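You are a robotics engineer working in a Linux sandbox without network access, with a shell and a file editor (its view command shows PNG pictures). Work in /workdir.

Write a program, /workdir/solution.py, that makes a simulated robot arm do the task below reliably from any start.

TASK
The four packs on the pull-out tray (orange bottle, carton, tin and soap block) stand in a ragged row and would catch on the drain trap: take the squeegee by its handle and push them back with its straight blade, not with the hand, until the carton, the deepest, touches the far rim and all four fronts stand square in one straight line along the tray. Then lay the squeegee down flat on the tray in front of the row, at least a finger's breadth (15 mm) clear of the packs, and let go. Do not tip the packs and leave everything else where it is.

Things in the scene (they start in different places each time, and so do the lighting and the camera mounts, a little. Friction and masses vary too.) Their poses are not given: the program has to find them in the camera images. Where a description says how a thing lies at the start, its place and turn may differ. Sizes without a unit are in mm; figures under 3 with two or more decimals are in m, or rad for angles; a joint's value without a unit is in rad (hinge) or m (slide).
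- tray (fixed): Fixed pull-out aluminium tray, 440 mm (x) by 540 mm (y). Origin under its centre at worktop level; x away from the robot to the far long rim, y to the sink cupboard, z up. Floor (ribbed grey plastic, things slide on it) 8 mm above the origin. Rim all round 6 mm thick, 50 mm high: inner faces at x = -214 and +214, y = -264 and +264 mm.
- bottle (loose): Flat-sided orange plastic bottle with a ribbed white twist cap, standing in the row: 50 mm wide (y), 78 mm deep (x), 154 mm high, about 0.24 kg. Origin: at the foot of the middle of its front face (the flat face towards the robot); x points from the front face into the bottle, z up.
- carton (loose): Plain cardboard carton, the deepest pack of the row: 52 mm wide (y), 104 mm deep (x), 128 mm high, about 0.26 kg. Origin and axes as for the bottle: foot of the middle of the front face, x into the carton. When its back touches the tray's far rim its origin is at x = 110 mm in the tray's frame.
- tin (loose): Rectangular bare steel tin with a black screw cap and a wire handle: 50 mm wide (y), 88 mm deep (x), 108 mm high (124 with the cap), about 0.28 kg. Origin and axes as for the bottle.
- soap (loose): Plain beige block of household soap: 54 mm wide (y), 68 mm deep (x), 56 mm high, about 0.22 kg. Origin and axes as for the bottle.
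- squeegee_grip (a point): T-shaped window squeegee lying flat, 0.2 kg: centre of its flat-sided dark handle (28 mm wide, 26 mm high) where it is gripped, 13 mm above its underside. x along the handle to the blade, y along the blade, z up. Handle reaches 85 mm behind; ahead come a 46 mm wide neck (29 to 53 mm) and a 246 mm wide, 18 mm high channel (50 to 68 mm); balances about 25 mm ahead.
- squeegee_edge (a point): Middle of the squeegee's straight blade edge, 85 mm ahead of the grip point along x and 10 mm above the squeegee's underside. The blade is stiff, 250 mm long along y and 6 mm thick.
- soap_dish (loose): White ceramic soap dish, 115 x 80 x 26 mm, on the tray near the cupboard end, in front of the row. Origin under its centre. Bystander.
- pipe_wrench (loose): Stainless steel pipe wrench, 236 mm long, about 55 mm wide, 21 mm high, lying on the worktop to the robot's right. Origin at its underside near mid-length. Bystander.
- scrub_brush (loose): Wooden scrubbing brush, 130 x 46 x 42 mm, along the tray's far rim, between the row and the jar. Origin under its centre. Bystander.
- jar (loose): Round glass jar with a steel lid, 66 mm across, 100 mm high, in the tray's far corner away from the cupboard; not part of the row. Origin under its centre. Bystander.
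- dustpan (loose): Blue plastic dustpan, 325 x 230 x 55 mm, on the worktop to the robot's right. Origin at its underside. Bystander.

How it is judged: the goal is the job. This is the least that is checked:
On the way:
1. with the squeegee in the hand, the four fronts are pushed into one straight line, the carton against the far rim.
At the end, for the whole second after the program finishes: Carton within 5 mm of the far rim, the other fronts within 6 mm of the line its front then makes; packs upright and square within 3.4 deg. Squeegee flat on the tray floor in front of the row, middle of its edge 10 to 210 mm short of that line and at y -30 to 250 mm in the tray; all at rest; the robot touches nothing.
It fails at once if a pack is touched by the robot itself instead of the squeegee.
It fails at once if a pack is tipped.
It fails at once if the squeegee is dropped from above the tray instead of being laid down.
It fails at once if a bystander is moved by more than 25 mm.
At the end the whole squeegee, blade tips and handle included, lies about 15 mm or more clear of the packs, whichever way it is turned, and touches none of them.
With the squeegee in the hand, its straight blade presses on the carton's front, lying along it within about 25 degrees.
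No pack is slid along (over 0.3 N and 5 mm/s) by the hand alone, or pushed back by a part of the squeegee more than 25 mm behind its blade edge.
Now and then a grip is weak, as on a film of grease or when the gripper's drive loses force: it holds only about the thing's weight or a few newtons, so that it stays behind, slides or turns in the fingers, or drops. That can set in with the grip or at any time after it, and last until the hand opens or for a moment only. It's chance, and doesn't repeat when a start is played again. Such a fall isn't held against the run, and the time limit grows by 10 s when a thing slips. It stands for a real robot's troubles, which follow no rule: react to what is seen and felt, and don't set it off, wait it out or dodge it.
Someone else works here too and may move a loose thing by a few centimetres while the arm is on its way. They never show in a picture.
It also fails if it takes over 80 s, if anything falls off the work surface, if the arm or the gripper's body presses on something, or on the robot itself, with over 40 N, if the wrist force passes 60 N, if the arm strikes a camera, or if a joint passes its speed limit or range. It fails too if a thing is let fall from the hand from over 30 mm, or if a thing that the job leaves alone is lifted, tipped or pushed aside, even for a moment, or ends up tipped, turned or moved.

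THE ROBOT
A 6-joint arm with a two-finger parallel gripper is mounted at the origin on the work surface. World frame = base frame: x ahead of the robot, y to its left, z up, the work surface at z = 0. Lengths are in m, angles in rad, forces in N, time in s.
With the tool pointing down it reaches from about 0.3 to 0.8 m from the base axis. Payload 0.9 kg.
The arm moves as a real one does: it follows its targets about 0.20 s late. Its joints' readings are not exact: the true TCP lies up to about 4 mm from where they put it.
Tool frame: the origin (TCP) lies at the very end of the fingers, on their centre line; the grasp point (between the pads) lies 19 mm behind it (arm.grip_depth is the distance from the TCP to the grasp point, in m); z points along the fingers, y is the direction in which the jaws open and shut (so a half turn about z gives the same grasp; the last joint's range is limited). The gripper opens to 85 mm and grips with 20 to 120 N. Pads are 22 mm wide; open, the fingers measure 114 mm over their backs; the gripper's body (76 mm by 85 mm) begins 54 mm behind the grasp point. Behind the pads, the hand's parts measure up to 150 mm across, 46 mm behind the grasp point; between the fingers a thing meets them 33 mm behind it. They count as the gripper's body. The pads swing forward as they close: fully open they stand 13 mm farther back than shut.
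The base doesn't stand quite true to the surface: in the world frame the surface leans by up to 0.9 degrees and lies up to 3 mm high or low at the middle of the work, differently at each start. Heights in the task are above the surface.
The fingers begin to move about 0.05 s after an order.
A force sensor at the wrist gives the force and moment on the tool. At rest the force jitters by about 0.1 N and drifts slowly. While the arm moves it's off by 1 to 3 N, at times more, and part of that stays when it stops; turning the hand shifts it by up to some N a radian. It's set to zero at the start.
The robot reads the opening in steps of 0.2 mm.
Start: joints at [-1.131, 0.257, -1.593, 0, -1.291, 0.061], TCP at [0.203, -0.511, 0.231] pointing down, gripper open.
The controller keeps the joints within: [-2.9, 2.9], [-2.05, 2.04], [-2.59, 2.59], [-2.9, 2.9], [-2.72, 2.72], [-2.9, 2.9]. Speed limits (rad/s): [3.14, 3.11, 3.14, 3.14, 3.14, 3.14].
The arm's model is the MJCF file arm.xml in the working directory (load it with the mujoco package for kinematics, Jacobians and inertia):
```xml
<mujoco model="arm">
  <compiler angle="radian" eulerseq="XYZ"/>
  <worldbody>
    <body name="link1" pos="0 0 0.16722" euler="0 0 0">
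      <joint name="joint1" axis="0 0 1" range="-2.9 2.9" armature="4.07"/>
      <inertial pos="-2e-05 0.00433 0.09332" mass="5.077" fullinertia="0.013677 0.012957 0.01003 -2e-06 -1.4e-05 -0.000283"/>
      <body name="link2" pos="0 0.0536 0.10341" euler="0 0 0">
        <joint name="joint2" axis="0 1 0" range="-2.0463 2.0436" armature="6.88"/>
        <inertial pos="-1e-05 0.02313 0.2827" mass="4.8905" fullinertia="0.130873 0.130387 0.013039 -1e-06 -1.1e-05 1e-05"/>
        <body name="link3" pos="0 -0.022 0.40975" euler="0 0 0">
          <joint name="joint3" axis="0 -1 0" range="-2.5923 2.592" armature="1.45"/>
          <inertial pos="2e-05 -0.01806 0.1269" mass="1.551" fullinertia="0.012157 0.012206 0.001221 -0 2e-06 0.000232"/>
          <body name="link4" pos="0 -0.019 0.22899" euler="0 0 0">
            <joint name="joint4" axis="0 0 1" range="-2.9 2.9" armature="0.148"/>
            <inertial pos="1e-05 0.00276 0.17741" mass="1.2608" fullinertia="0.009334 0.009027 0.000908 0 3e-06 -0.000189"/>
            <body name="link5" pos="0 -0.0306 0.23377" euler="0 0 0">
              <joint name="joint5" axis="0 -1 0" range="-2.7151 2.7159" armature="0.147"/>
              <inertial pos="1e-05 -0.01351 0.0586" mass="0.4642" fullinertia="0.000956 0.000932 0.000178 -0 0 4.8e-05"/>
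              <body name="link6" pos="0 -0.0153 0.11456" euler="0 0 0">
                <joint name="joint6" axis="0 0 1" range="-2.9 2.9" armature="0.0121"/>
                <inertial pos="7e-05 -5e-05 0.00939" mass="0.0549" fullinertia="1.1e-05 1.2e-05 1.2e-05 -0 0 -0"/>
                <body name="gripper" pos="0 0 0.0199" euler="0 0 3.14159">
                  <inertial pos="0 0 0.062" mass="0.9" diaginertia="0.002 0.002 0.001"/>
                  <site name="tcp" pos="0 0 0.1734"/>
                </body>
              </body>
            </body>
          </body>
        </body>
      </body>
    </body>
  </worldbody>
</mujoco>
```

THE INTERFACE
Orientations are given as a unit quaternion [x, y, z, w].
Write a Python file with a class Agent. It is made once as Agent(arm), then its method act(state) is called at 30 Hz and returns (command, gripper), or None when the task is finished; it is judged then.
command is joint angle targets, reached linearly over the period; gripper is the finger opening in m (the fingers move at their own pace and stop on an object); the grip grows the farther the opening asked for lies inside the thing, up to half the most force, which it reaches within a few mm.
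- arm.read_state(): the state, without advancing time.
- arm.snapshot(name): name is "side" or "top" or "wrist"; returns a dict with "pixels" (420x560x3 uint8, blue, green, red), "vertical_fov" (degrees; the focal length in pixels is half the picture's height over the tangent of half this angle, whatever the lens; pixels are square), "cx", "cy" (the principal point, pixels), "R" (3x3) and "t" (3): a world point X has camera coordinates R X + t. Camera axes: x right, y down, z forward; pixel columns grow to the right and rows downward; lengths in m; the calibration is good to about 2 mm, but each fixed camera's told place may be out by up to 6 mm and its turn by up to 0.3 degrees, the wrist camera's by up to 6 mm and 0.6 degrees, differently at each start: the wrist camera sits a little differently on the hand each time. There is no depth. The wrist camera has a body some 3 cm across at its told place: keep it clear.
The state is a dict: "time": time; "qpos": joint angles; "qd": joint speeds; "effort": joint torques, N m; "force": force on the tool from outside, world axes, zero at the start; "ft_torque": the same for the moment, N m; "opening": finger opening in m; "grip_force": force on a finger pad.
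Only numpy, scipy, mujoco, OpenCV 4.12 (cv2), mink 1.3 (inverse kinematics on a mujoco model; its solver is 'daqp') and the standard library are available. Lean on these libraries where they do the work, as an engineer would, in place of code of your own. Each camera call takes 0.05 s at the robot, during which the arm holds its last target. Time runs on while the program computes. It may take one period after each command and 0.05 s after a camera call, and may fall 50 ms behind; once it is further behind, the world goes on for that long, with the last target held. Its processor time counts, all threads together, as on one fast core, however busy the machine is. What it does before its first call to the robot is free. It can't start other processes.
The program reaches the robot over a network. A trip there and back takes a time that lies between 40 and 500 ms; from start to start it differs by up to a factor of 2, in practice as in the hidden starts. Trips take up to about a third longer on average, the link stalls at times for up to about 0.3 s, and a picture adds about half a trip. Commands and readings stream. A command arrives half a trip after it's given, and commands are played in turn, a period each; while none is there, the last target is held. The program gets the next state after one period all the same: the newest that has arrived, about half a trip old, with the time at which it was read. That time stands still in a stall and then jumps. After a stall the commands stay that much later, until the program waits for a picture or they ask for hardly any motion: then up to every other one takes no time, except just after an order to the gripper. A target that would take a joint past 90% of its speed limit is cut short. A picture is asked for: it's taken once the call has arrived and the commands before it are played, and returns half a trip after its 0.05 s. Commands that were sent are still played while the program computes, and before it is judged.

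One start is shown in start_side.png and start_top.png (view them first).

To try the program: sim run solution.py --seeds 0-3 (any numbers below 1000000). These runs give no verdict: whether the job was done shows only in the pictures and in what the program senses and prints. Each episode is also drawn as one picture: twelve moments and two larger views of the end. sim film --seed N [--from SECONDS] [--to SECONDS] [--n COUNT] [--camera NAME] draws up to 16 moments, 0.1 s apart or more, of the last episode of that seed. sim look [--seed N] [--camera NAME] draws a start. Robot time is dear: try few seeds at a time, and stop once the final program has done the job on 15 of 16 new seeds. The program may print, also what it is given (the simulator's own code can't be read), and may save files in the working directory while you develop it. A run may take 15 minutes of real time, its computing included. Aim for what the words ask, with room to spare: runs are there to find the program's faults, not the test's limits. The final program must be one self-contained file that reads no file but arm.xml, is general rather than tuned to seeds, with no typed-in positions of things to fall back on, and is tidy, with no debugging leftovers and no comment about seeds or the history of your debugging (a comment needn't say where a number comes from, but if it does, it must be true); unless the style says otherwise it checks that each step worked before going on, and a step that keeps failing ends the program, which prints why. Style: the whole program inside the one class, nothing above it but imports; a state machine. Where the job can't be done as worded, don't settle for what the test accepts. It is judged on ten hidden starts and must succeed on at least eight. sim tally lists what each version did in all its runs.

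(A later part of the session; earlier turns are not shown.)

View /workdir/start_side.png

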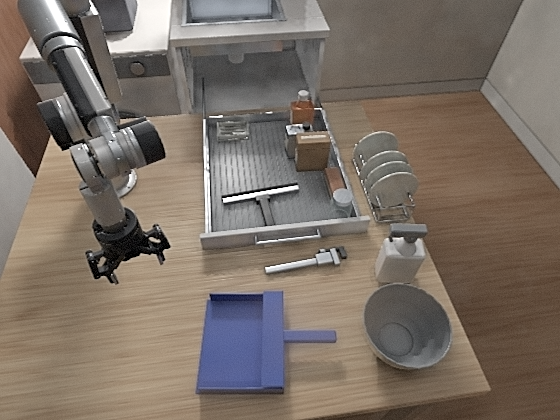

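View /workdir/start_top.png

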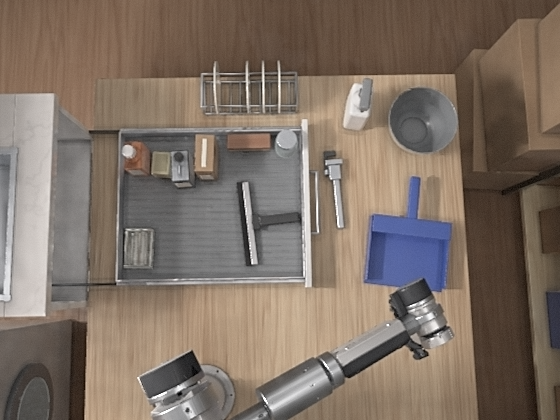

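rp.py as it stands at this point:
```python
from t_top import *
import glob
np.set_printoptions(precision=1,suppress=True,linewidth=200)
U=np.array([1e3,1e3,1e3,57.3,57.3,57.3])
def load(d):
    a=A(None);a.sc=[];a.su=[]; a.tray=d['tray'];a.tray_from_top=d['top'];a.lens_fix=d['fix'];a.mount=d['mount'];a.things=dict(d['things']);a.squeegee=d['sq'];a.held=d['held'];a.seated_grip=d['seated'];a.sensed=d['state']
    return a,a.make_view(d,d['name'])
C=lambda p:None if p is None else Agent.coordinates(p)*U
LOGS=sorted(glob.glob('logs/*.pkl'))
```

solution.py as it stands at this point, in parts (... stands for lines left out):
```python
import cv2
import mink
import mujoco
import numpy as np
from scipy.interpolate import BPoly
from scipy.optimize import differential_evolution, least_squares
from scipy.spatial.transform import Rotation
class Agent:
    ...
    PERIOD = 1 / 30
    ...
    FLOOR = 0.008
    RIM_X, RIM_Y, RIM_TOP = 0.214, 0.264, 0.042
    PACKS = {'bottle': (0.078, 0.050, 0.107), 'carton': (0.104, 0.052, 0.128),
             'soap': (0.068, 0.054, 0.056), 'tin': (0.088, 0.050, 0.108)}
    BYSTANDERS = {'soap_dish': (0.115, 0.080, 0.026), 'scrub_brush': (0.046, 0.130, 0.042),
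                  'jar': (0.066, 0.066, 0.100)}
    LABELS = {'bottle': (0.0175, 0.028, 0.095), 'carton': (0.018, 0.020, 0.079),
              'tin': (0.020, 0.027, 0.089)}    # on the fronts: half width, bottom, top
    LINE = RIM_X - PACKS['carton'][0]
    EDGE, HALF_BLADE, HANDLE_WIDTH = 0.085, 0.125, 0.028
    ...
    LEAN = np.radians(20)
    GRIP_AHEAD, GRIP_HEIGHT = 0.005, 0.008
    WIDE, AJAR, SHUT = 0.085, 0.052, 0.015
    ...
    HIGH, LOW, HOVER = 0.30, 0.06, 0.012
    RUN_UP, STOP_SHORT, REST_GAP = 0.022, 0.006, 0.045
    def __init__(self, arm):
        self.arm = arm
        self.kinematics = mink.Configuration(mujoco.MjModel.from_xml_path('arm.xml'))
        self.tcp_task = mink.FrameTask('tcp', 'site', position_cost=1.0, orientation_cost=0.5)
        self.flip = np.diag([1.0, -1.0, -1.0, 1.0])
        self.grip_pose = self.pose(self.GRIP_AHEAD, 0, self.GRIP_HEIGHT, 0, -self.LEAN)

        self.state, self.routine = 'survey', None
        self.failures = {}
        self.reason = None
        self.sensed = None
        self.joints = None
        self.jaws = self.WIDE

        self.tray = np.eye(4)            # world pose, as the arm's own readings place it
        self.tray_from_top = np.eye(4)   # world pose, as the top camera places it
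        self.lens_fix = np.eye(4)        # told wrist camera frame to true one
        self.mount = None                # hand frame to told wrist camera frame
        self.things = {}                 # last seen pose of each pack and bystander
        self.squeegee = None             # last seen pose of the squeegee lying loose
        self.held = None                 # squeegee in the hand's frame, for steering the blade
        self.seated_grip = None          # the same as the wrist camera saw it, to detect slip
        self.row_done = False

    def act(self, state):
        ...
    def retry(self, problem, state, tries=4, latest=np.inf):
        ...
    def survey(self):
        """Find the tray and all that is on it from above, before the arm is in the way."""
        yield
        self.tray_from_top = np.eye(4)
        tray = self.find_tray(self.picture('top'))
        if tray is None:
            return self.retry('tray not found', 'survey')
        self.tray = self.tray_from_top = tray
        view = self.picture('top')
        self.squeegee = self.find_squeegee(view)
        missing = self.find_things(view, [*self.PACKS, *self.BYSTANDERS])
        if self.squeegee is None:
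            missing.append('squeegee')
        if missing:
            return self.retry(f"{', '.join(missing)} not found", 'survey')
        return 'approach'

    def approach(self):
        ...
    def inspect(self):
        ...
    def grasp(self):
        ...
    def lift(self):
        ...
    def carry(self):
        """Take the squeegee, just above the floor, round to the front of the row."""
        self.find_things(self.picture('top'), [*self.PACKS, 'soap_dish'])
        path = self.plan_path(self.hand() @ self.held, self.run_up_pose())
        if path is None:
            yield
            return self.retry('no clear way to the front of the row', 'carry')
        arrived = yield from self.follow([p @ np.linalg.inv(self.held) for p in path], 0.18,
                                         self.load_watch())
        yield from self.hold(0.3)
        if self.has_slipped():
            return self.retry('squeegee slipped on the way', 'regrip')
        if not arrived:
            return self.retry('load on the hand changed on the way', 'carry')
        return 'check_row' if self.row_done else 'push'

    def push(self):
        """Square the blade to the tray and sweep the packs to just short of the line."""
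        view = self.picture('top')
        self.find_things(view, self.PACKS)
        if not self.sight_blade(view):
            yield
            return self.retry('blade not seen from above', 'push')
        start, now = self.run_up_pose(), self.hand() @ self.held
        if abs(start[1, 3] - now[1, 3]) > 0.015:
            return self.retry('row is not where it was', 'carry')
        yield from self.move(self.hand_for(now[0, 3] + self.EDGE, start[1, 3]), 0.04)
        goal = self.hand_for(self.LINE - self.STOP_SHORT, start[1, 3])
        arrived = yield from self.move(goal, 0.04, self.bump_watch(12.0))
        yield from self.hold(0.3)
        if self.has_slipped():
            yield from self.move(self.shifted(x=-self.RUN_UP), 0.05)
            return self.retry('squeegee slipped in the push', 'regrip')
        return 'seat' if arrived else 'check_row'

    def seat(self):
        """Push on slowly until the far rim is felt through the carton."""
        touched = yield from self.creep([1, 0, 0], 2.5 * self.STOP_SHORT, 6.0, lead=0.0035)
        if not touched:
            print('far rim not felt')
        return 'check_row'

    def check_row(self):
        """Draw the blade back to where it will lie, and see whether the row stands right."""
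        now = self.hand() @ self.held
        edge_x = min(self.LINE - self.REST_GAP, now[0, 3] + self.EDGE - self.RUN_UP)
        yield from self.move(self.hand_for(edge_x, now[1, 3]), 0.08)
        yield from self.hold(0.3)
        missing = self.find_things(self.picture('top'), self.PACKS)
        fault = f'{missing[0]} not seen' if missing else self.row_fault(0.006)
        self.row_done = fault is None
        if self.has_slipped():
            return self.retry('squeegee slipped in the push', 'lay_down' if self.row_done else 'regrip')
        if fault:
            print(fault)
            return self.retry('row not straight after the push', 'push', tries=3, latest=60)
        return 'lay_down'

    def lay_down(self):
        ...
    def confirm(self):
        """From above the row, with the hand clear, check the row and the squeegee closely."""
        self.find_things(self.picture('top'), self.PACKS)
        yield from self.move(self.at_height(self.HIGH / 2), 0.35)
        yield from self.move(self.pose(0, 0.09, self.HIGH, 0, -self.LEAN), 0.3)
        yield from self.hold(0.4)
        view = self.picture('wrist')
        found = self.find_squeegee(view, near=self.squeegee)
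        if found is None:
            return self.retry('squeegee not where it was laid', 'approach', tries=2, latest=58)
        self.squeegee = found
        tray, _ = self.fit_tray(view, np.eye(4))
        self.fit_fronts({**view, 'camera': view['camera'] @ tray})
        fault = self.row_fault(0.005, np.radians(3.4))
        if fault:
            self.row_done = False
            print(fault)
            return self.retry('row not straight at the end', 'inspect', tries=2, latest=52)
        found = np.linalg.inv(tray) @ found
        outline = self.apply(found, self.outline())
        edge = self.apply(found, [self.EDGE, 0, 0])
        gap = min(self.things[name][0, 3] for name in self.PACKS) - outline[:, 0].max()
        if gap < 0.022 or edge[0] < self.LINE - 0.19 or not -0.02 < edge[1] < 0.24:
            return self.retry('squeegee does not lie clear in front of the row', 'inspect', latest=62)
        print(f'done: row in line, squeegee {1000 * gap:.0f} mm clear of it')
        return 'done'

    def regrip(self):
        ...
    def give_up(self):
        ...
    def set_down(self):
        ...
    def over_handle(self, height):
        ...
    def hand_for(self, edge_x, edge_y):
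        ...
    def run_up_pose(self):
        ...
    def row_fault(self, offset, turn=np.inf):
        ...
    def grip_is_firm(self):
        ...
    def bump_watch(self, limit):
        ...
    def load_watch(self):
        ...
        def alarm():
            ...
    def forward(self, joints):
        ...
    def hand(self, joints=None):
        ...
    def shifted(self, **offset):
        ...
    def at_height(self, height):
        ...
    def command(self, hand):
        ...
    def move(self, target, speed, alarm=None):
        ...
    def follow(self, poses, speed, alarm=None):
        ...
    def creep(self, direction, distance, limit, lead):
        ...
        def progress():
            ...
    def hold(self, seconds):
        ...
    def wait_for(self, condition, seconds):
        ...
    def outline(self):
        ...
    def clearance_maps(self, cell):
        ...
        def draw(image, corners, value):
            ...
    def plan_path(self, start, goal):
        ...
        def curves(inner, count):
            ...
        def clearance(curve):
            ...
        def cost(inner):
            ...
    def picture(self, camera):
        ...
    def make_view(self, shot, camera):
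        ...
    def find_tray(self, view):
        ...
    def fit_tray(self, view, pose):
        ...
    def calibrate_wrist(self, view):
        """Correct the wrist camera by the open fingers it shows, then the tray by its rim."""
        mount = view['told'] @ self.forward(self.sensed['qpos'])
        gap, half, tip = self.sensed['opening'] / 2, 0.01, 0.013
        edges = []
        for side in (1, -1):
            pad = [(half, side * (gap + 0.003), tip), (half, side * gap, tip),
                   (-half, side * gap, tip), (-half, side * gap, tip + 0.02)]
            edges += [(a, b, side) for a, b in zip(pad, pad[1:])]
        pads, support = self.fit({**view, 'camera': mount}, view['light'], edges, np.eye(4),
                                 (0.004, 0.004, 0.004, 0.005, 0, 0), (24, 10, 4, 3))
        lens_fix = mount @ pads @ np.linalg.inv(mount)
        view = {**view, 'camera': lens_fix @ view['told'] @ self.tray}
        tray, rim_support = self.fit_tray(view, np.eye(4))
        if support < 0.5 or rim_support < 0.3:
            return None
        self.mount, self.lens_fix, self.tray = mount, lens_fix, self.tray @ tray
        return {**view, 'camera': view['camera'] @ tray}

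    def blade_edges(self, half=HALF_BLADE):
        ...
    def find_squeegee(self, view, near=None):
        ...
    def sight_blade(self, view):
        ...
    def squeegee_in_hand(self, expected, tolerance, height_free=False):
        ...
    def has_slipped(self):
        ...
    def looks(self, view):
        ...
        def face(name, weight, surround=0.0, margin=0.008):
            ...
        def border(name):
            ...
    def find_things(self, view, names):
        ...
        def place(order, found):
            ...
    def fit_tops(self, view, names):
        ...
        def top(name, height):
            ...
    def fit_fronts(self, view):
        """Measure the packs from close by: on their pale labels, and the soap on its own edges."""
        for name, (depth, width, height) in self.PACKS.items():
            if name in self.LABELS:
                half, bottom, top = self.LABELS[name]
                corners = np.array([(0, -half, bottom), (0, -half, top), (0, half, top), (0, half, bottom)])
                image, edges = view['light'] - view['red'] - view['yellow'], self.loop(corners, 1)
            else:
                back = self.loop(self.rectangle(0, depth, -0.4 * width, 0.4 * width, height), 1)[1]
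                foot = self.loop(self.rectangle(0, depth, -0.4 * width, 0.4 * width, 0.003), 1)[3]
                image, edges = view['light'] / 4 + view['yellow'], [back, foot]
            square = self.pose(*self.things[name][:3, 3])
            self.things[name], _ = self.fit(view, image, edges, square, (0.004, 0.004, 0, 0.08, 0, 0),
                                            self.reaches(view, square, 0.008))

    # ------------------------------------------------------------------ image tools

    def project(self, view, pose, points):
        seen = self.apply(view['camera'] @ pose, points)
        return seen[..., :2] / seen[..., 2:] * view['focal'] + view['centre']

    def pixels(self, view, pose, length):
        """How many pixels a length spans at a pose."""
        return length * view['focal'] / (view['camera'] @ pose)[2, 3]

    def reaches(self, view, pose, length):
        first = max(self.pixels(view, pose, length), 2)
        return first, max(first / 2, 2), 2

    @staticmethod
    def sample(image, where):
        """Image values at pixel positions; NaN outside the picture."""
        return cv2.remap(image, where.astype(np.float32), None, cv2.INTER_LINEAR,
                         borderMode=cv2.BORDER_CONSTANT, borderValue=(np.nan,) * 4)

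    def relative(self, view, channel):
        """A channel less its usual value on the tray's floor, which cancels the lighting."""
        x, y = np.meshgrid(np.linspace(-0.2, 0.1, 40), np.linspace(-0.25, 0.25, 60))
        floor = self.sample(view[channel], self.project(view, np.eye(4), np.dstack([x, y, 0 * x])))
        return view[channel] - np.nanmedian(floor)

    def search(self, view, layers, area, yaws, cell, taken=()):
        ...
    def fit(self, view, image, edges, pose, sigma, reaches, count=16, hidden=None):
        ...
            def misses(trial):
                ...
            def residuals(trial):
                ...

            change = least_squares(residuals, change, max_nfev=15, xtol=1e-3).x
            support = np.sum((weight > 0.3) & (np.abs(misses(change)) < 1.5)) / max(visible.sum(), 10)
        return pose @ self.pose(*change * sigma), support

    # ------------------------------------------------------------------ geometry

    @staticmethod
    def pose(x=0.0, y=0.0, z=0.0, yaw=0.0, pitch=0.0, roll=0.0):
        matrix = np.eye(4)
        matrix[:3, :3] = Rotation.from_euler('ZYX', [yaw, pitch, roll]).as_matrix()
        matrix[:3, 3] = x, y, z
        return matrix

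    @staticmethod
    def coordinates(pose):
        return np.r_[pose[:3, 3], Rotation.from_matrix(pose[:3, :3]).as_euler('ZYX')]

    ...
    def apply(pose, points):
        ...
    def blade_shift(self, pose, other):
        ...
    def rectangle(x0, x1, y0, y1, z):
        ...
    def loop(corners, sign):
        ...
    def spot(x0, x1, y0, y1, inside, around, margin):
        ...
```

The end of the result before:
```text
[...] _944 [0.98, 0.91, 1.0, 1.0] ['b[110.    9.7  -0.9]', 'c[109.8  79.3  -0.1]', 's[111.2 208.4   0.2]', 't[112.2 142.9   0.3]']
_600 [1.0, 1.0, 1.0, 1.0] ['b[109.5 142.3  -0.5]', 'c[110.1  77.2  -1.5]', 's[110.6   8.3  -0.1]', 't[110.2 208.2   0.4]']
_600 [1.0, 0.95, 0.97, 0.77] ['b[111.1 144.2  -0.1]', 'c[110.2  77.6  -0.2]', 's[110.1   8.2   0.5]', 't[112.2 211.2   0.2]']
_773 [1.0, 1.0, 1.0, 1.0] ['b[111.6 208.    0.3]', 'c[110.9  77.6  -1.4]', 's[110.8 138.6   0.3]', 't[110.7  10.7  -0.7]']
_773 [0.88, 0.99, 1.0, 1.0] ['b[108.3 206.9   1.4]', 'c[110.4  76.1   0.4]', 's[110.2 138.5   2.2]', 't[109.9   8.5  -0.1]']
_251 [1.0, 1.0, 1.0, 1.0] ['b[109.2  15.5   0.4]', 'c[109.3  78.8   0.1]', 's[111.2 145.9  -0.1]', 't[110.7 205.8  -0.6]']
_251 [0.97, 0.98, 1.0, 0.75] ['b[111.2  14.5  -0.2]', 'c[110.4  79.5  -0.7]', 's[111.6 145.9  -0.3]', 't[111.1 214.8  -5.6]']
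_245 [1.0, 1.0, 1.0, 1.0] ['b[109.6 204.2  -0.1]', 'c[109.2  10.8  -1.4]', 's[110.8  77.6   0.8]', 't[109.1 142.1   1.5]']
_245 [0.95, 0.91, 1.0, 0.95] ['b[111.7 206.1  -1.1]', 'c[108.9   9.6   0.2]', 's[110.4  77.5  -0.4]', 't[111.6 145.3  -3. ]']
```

```bash
cd /workdir; cat > t_s.py <<'E'
from rp import *
L,T=pickle.load(open(sorted(glob.glob('data/exp_*'))[0],'rb')); G={(d['name'],d['tag']):d for d in L}
a=A(None);a.sc=[];a.su=[]
def V(n,t):
    a.sensed=G[n,t]['state']; return a.make_view(G[n,t],n)
a.tray=a.tray_from_top=a.find_tray(V('top','start')); a.find_things(V('top','start'),a.PACKS); print([C(a.things[n])[[0,1,3]] for n in a.PACKS])
a.fit_fronts(a.calibrate_wrist(V('wrist','survey'))); print([C(a.things[n])[[0,1,3]] for n in a.PACKS],a.su[-4:])
E
python3 t_s.py
cat > inj.py <<'E'


Logged = Agent
class Agent(Logged):
    n = 0
    def act(s, st):
        r = super().act(st)
        if r is not None and (s.state == WHEN or s.n > START):
            s.n += 1
            if START < s.n < START + LENGTH and s.held is not None:
                if s.n == START + 1: print('INJECT', st['time'])
                return r[0], 0.0295
        return r
E
(cat solution.py tail.py inj.py; echo "WHEN,START,LENGTH='carry',60,12") > dev_a.py; (cat solution.py tail.py inj.py; echo "WHEN,START,LENGTH='push',72,25") > dev_b.py; sim run dev_a.py --seeds 21; sim run dev_b.py --seeds 23
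```

```text
[array([ 82.9, 143.2,  -3.6]), array([70.8,  9.2,  0.3]), array([66.2, 75.6,  5.2]), array([ 81.2, 207.4,   1.1])]
[array([ 82.3, 141.1,   0. ]), array([74.6,  9.3,  1.1]), array([60.8, 75.3, -1.9]), array([ 77. , 211.5,  -3.5])] [0.44, 0.39, 0.0, 0.31]
seed 21: ran (44.98 s, 2.23 s of it while the program computed)
  peaks (forces smoothed over 0.04 s; joint_speed as a share of its limit): {'wrist_N': 19.88, 'joint_speed': 0.64}
  printed:
      sq survey [ -48.1 -164.6   -0.3   94.3] 1.0
      cal [ 1.1 -0.5 -2.6  0.1 -0.  -0. ] [514.5  42.6  11.   -0.2] [507.3  36.5   5.3   0.1] [0.95, 0.67, 0.85]
      sq approach [ -47.1 -160.4   -0.2   94.2] 1.0
      sq inspect [ -49.9 -162.3    1.8   93.9] 0.82
      hand grasp 2.1 1.0 0.0266 58
    INJECT 13.7583
      hand carry 8.3 0.42 0.0254 58
    15.0 s: squeegee slipped on the way; going to regrip
      creep True [-68.1 -51.6  13.7  17.7] 15.3
      sq regrip [-69.2 -53.6  -0.8  22.1] 1.0
      sq inspect [-69.2 -53.4  -0.7  22.1] 1.0
      hand grasp 2.5 0.85 0.0268 60
      blade True [-5.8  2.7 -6.4  0.2] 1.0
      creep True [ 26.7 109.4  11.3  -0. ] 32.5
      row None b[111.1 142.8   1.8] c[111.7 208.5   0. ] s[111.8  75.9   0.7] t[115.    7.4   0.2]
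      creep True [-20.  109.4  -2.3   0. ] 39.2
      sq confirm [-21.1 106.1  -4.2   0. ] 1.0
      row None b[112.  143.9  -0.3] c[110.3 205.2   1.5] s[112.2  75.8   0.7] t[113.2  10.5  -0.6]
    done: row in line, squeegee 42 mm clear of it
    approach@0.0 inspect@4.1 grasp@6.4 lift@9.1 carry@10.3 regrip@14.5 inspect@16.6 grasp@17.7 lift@20.4 carry@21.7 push@25.1 seat@29.4 check_row@32.5 lay_down@33.7 confirm@40.5 done@42.9
    logs/1799222438_262.pkl
seed 21 drawn, picture: /workdir/pics/film_11_21.png
1 run
seed 23: ran (48.86 s, 2.5 s of it while the program computed)
  peaks (forces smoothed over 0.04 s; joint_speed as a share of its limit): {'wrist_N': 34.66, 'joint_speed': 0.54}
  printed:
      sq survey [  10.8 -170.9   -0.1   81.4] 1.0
      cal [ 1.6  3.7 -4.9  0.3 -0.1 -0. ] [432.  -82.6   7.8  -0.3] [433.  -78.    5.7  -0.3] [0.99, 0.83, 0.87]
      sq approach [  10.8 -167.9    0.6   81.5] 1.0
      sq inspect [   9.4 -167.7    1.6   81.5] 0.89
      hand grasp 2.3 1.0 0.0266 59
      blade True [-2.5  0.5 -7.6  0. ] 0.95
    INJECT 19.3167
      hand push 6.0 0.5 0.0294 0
    21.3 s: squeegee slipped in the push; going to regrip
      creep True [ -3.  111.2  13.4   0. ] 21.9
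      sq regrip [-14.9 107.6   0.8   0.3] 1.0
      sq inspect [-14.3 108.9  -1.3   0.2] 1.0
      hand grasp 2.1 1.0 0.0266 60
      blade True [-2.  -2.1 -7.8 -0.1] 0.98
      creep True [ 26.8 111.1  10.7   0. ] 36.5
      row None b[110.9 211.5  -1.2] c[109.1   9.5   0.5] s[110.5  76.5  -0.2] t[113.1 144.4  -2.7]
      creep True [-20.  111.1  -1.4   0. ] 43.1
      sq confirm [-25.9 113.1  -1.7   0.3] 1.0
      row None b[112.  208.7  -0.5] c[110.    9.8  -1.4] s[111.3  76.5   1.1] t[111.  144.5  -0.1]
    done: row in line, squeegee 43 mm clear of it
    approach@0.0 inspect@3.8 grasp@6.1 lift@8.7 carry@10.1 push@15.8 regrip@21.3 inspect@23.2 grasp@24.4 lift@27.2 carry@28.6 push@30.4 seat@33.3 check_row@36.5 lay_down@37.8 confirm@44.3 done@46.7
    logs/1799222547_256.pkl
seed 23 drawn, picture: /workdir/pics/film_12_23.png
1 run
```

```bash
cd /workdir; python3 - <<'E'
s=open('solution.py').read()
def R(a,b):
    global s
    assert a in s,a
    s=s.replace(a,b)
R("""            self.things[name], _ = self.fit(view, image, edges, square, (0.004, 0.004, 0, 0.08, 0, 0),
                                            self.reaches(view, square, 0.008))
""","""            pose, support = self.fit(view, image, edges, square, (0.004, 0.004, 0, 0.08, 0, 0),
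                                     self.reaches(view, square, 0.008))
            if support > 0.7:
                self.things[name] = pose
""")
R('''"""Measure the packs from close by: on their pale labels, and the soap on its own edges."""''',
'''"""Measure the packs from close by: on their pale labels, and the soap on its own edges.

        A pack whose front does not show clearly keeps the pose that the top camera gave it.
        """''')
R("""        touched = yield from self.creep([1, 0, 0], 2.5 * self.STOP_SHORT, 6.0, lead=0.0035)
        if not touched:
            print('far rim not felt')
""","""        self.rim_felt = yield from self.creep([1, 0, 0], 2.5 * self.STOP_SHORT, 6.0, lead=0.0035)
""")
R("""        fault = f'{missing[0]} not seen' if missing else self.row_fault(0.006)
""","""        if not self.rim_felt:
            fault = 'far rim not felt'
        else:
            fault = f'{missing[0]} not seen' if missing else self.row_fault(0.006)
""")
R("""        self.row_done = False

    def act""","""        self.rim_felt = False
        self.row_done = False

    def act""")
R("""        view = self.picture('top')
        self.find_things(view, self.PACKS)
        if not self.sight_blade(view):
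            yield
""","""        self.rim_felt = False
        view = self.picture('top')
        self.find_things(view, self.PACKS)
        if not self.sight_blade(view):
""")
R("""        if path is None:
            yield
""","""        if path is None:
""")
R("""        yield
        self.tray_from_top = np.eye(4)
        tray = self.find_tray(self.picture('top'))
""","""        yield from self.hold(0.1)
        self.tray_from_top = np.eye(4)
        view = self.picture('top')
        tray = self.find_tray(view)
""")
R("""        self.tray = self.tray_from_top = tray
        view = self.picture('top')
""","""        self.tray = self.tray_from_top = tray
        view = self.reframe(view, tray)
""")
R("self.fit_fronts({**view, 'camera': view['camera'] @ tray})","self.fit_fronts(self.reframe(view, tray))")
R("return {**view, 'camera': view['camera'] @ tray}","return self.reframe(view, tray)")
R("""    def project(self, view""","""    @staticmethod
    def reframe(view, pose):
        \"\"\"The same view, projecting from the frame at `pose`.\"\"\"
        return {**view, 'camera': view['camera'] @ pose}

    def project(self, view""")
open('solution.py','w').write(s)
E
cat > t_s.py <<'E'
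from rp import *
for f in LOGS:
    L,T=pickle.load(open(f,'rb')); d=[d for d in L if d['tag']=='confirm' and d['name']=='wrist'][0]
    a,v=load(d); tr,_=a.fit_tray(v,np.eye(4)); v=a.reframe(v,tr); a.fit_fronts(v); base=dict(a.things); out=[]
    for n in a.PACKS:
        for dx,yaw in ((0,5),(-.007,0)):
            M=base[n]@a.pose(dx,0,0,np.radians(yaw))@np.linalg.inv(base[n]); a.things=dict(base); a.things[n]=M@base[n] if yaw else base[n]
            a.su=[]; a.fit_fronts(a.reframe(v,np.linalg.inv(M))); e=C(a.things[n])-C(base[n]); out.append('%.1f(%.1f)'%(e[3] if yaw else e[0],a.su[list(a.PACKS).index(n)]))
    mv={n:round(np.linalg.norm(L[2]['things'][n][:2,3]-[e for e in L if e['tag']=='push'][1]['things'][n][:2,3])*1e3) for n in [*a.PACKS,'soap_dish']}
    pk={}
    for s in T: pk[s['tag']]=max(pk.get(s['tag'],0),round(np.linalg.norm(s['force'])))
    print(out,list(mv.values()),{k:x for k,x in pk.items() if x>8})
E
python3 t_s.py
cat > inj2.py <<'E'


Logged = Agent
class Agent(Logged):
    once = False
    def approach(s):
        r = yield from super().approach()
        if not s.once: s.once = True; s.squeegee = s.squeegee @ s.pose(0.015, 0.033, 0, 0.15); print('INJECT offset')
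        return r
E
cat solution.py tail.py inj2.py > dev_c.py; sim run dev_c.py --seeds 26
```

```text
['4.6(1.0)', '-7.0(1.0)', '4.1(1.0)', '0.0(0.7)', '1.0(1.0)', '-6.7(1.0)', '4.4(1.0)', '-7.0(1.0)'] [0, 0, 1, 0, 6] {'grasp': 10, 'lift': 19, 'seat': 12, 'check_row': 18, 'lay_down': 17}
['4.6(1.0)', '-7.0(1.0)', '4.2(1.0)', '-7.0(1.0)', '1.2(1.0)', '-6.8(1.0)', '4.4(1.0)', '-0.2(0.7)'] [0, 0, 0, 4, 0] {'lift': 23, 'seat': 10, 'check_row': 19, 'lay_down': 10}
['4.7(1.0)', '-6.9(1.0)', '1.7(0.9)', '-6.8(1.0)', '2.4(1.0)', '-6.8(1.0)', '4.6(1.0)', '-6.9(1.0)'] [3, 0, 0, 0, 0] {'grasp': 15, 'lift': 21, 'check_row': 15, 'lay_down': 27}
['4.8(1.0)', '-7.0(1.0)', '4.7(1.0)', '-6.9(1.0)', '3.2(1.0)', '-6.9(1.0)', '2.5(1.0)', '-6.9(1.0)'] [0, 0, 0, 6, 2] {'lift': 18, 'seat': 10, 'check_row': 14, 'lay_down': 9}
['3.6(1.0)', '-7.0(1.0)', '3.7(1.0)', '-6.9(1.0)', '3.4(1.0)', '-6.9(1.0)', '4.6(1.0)', '-7.0(1.0)'] [0, 0, 0, 0, 3] {'grasp': 17, 'lift': 16, 'regrip': 15, 'seat': 11, 'check_row': 18, 'lay_down': 16}
['4.7(1.0)', '-7.0(1.0)', '2.7(1.0)', '0.0(0.5)', '5.0(0.7)', '0.0(0.7)', '4.5(1.0)', '-7.1(1.0)'] [0, 1, 0, 0, 0] {'grasp': 16, 'lift': 19, 'check_row': 16, 'lay_down': 20}
['3.2(1.0)', '-6.9(1.0)', '4.6(1.0)', '0.0(0.6)', '1.1(1.0)', '-6.3(1.0)', '4.1(1.0)', '0.0(0.6)'] [0, 0, 0, 0, 0] {'lift': 22, 'check_row': 13, 'lay_down': 18}
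['4.7(1.0)', '-6.9(1.0)', '4.5(1.0)', '-6.9(1.0)', '0.9(0.9)', '1.8(0.8)', '4.4(0.7)', '-7.0(0.7)'] [0, 0, 0, 0, 3] {'grasp': 18, 'lift': 28, 'push': 25, 'regrip': 21, 'seat': 12, 'check_row': 17, 'lay_down': 37}
seed 26: ran (35.62 s, 1.33 s of it while the program computed)
  peaks (forces smoothed over 0.04 s; joint_speed as a share of its limit): {'wrist_N': 14.61, 'joint_speed': 0.44}
  printed:
      sq survey [  11.4 -169.1    0.2   81.1] 1.0
      cal [-0.3  5.6 -0.9 -0.   0.   0. ] [558.6 -43.   -0.2  -0.3] [561.9 -44.1   1.6  -0.5] [0.89, 0.81, 0.86]
      sq approach [  13.1 -166.     0.3   81.3] 1.0
    INJECT offset
      sq inspect [  12.5 -165.8   -1.3   80.6] 0.87
    5.9 s: squeegee is not where it was; going to inspect
      sq inspect [  13.3 -165.9    0.6   80.6] 0.89
      hand grasp 3.0 1.0 0.0266 59
      blade True [-6.1 -0.  -6.3 -0.2] 1.0
      creep True [ 26.9 110.8  12.6   0. ] 23.5
      row None b[110.6  76.1  -0.3] c[112.5   9.4  -0.1] s[111.7 210.6  -0.3] t[112.6 142.7  -2.3]
      creep True [-20.  110.8  -0.9   0. ] 30.0
      sq confirm [-22.6 115.1  -2.2  -0.1] 1.0
      row None b[111.5  76.1   0.6] c[110.9  10.6  -1.7] s[111.8 210.5  -0.9] t[111.6 140.4   0.1]
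    done: row in line, squeegee 44 mm clear of it
    approach@0.0 inspect@3.3 grasp@6.6 lift@9.2 carry@10.5 push@16.1 seat@20.4 check_row@23.5 lay_down@24.8 confirm@31.3 done@33.6
    logs/1799222695_300.pkl
seed 26 drawn, picture: /workdir/pics/film_13_26.png
1 run
```

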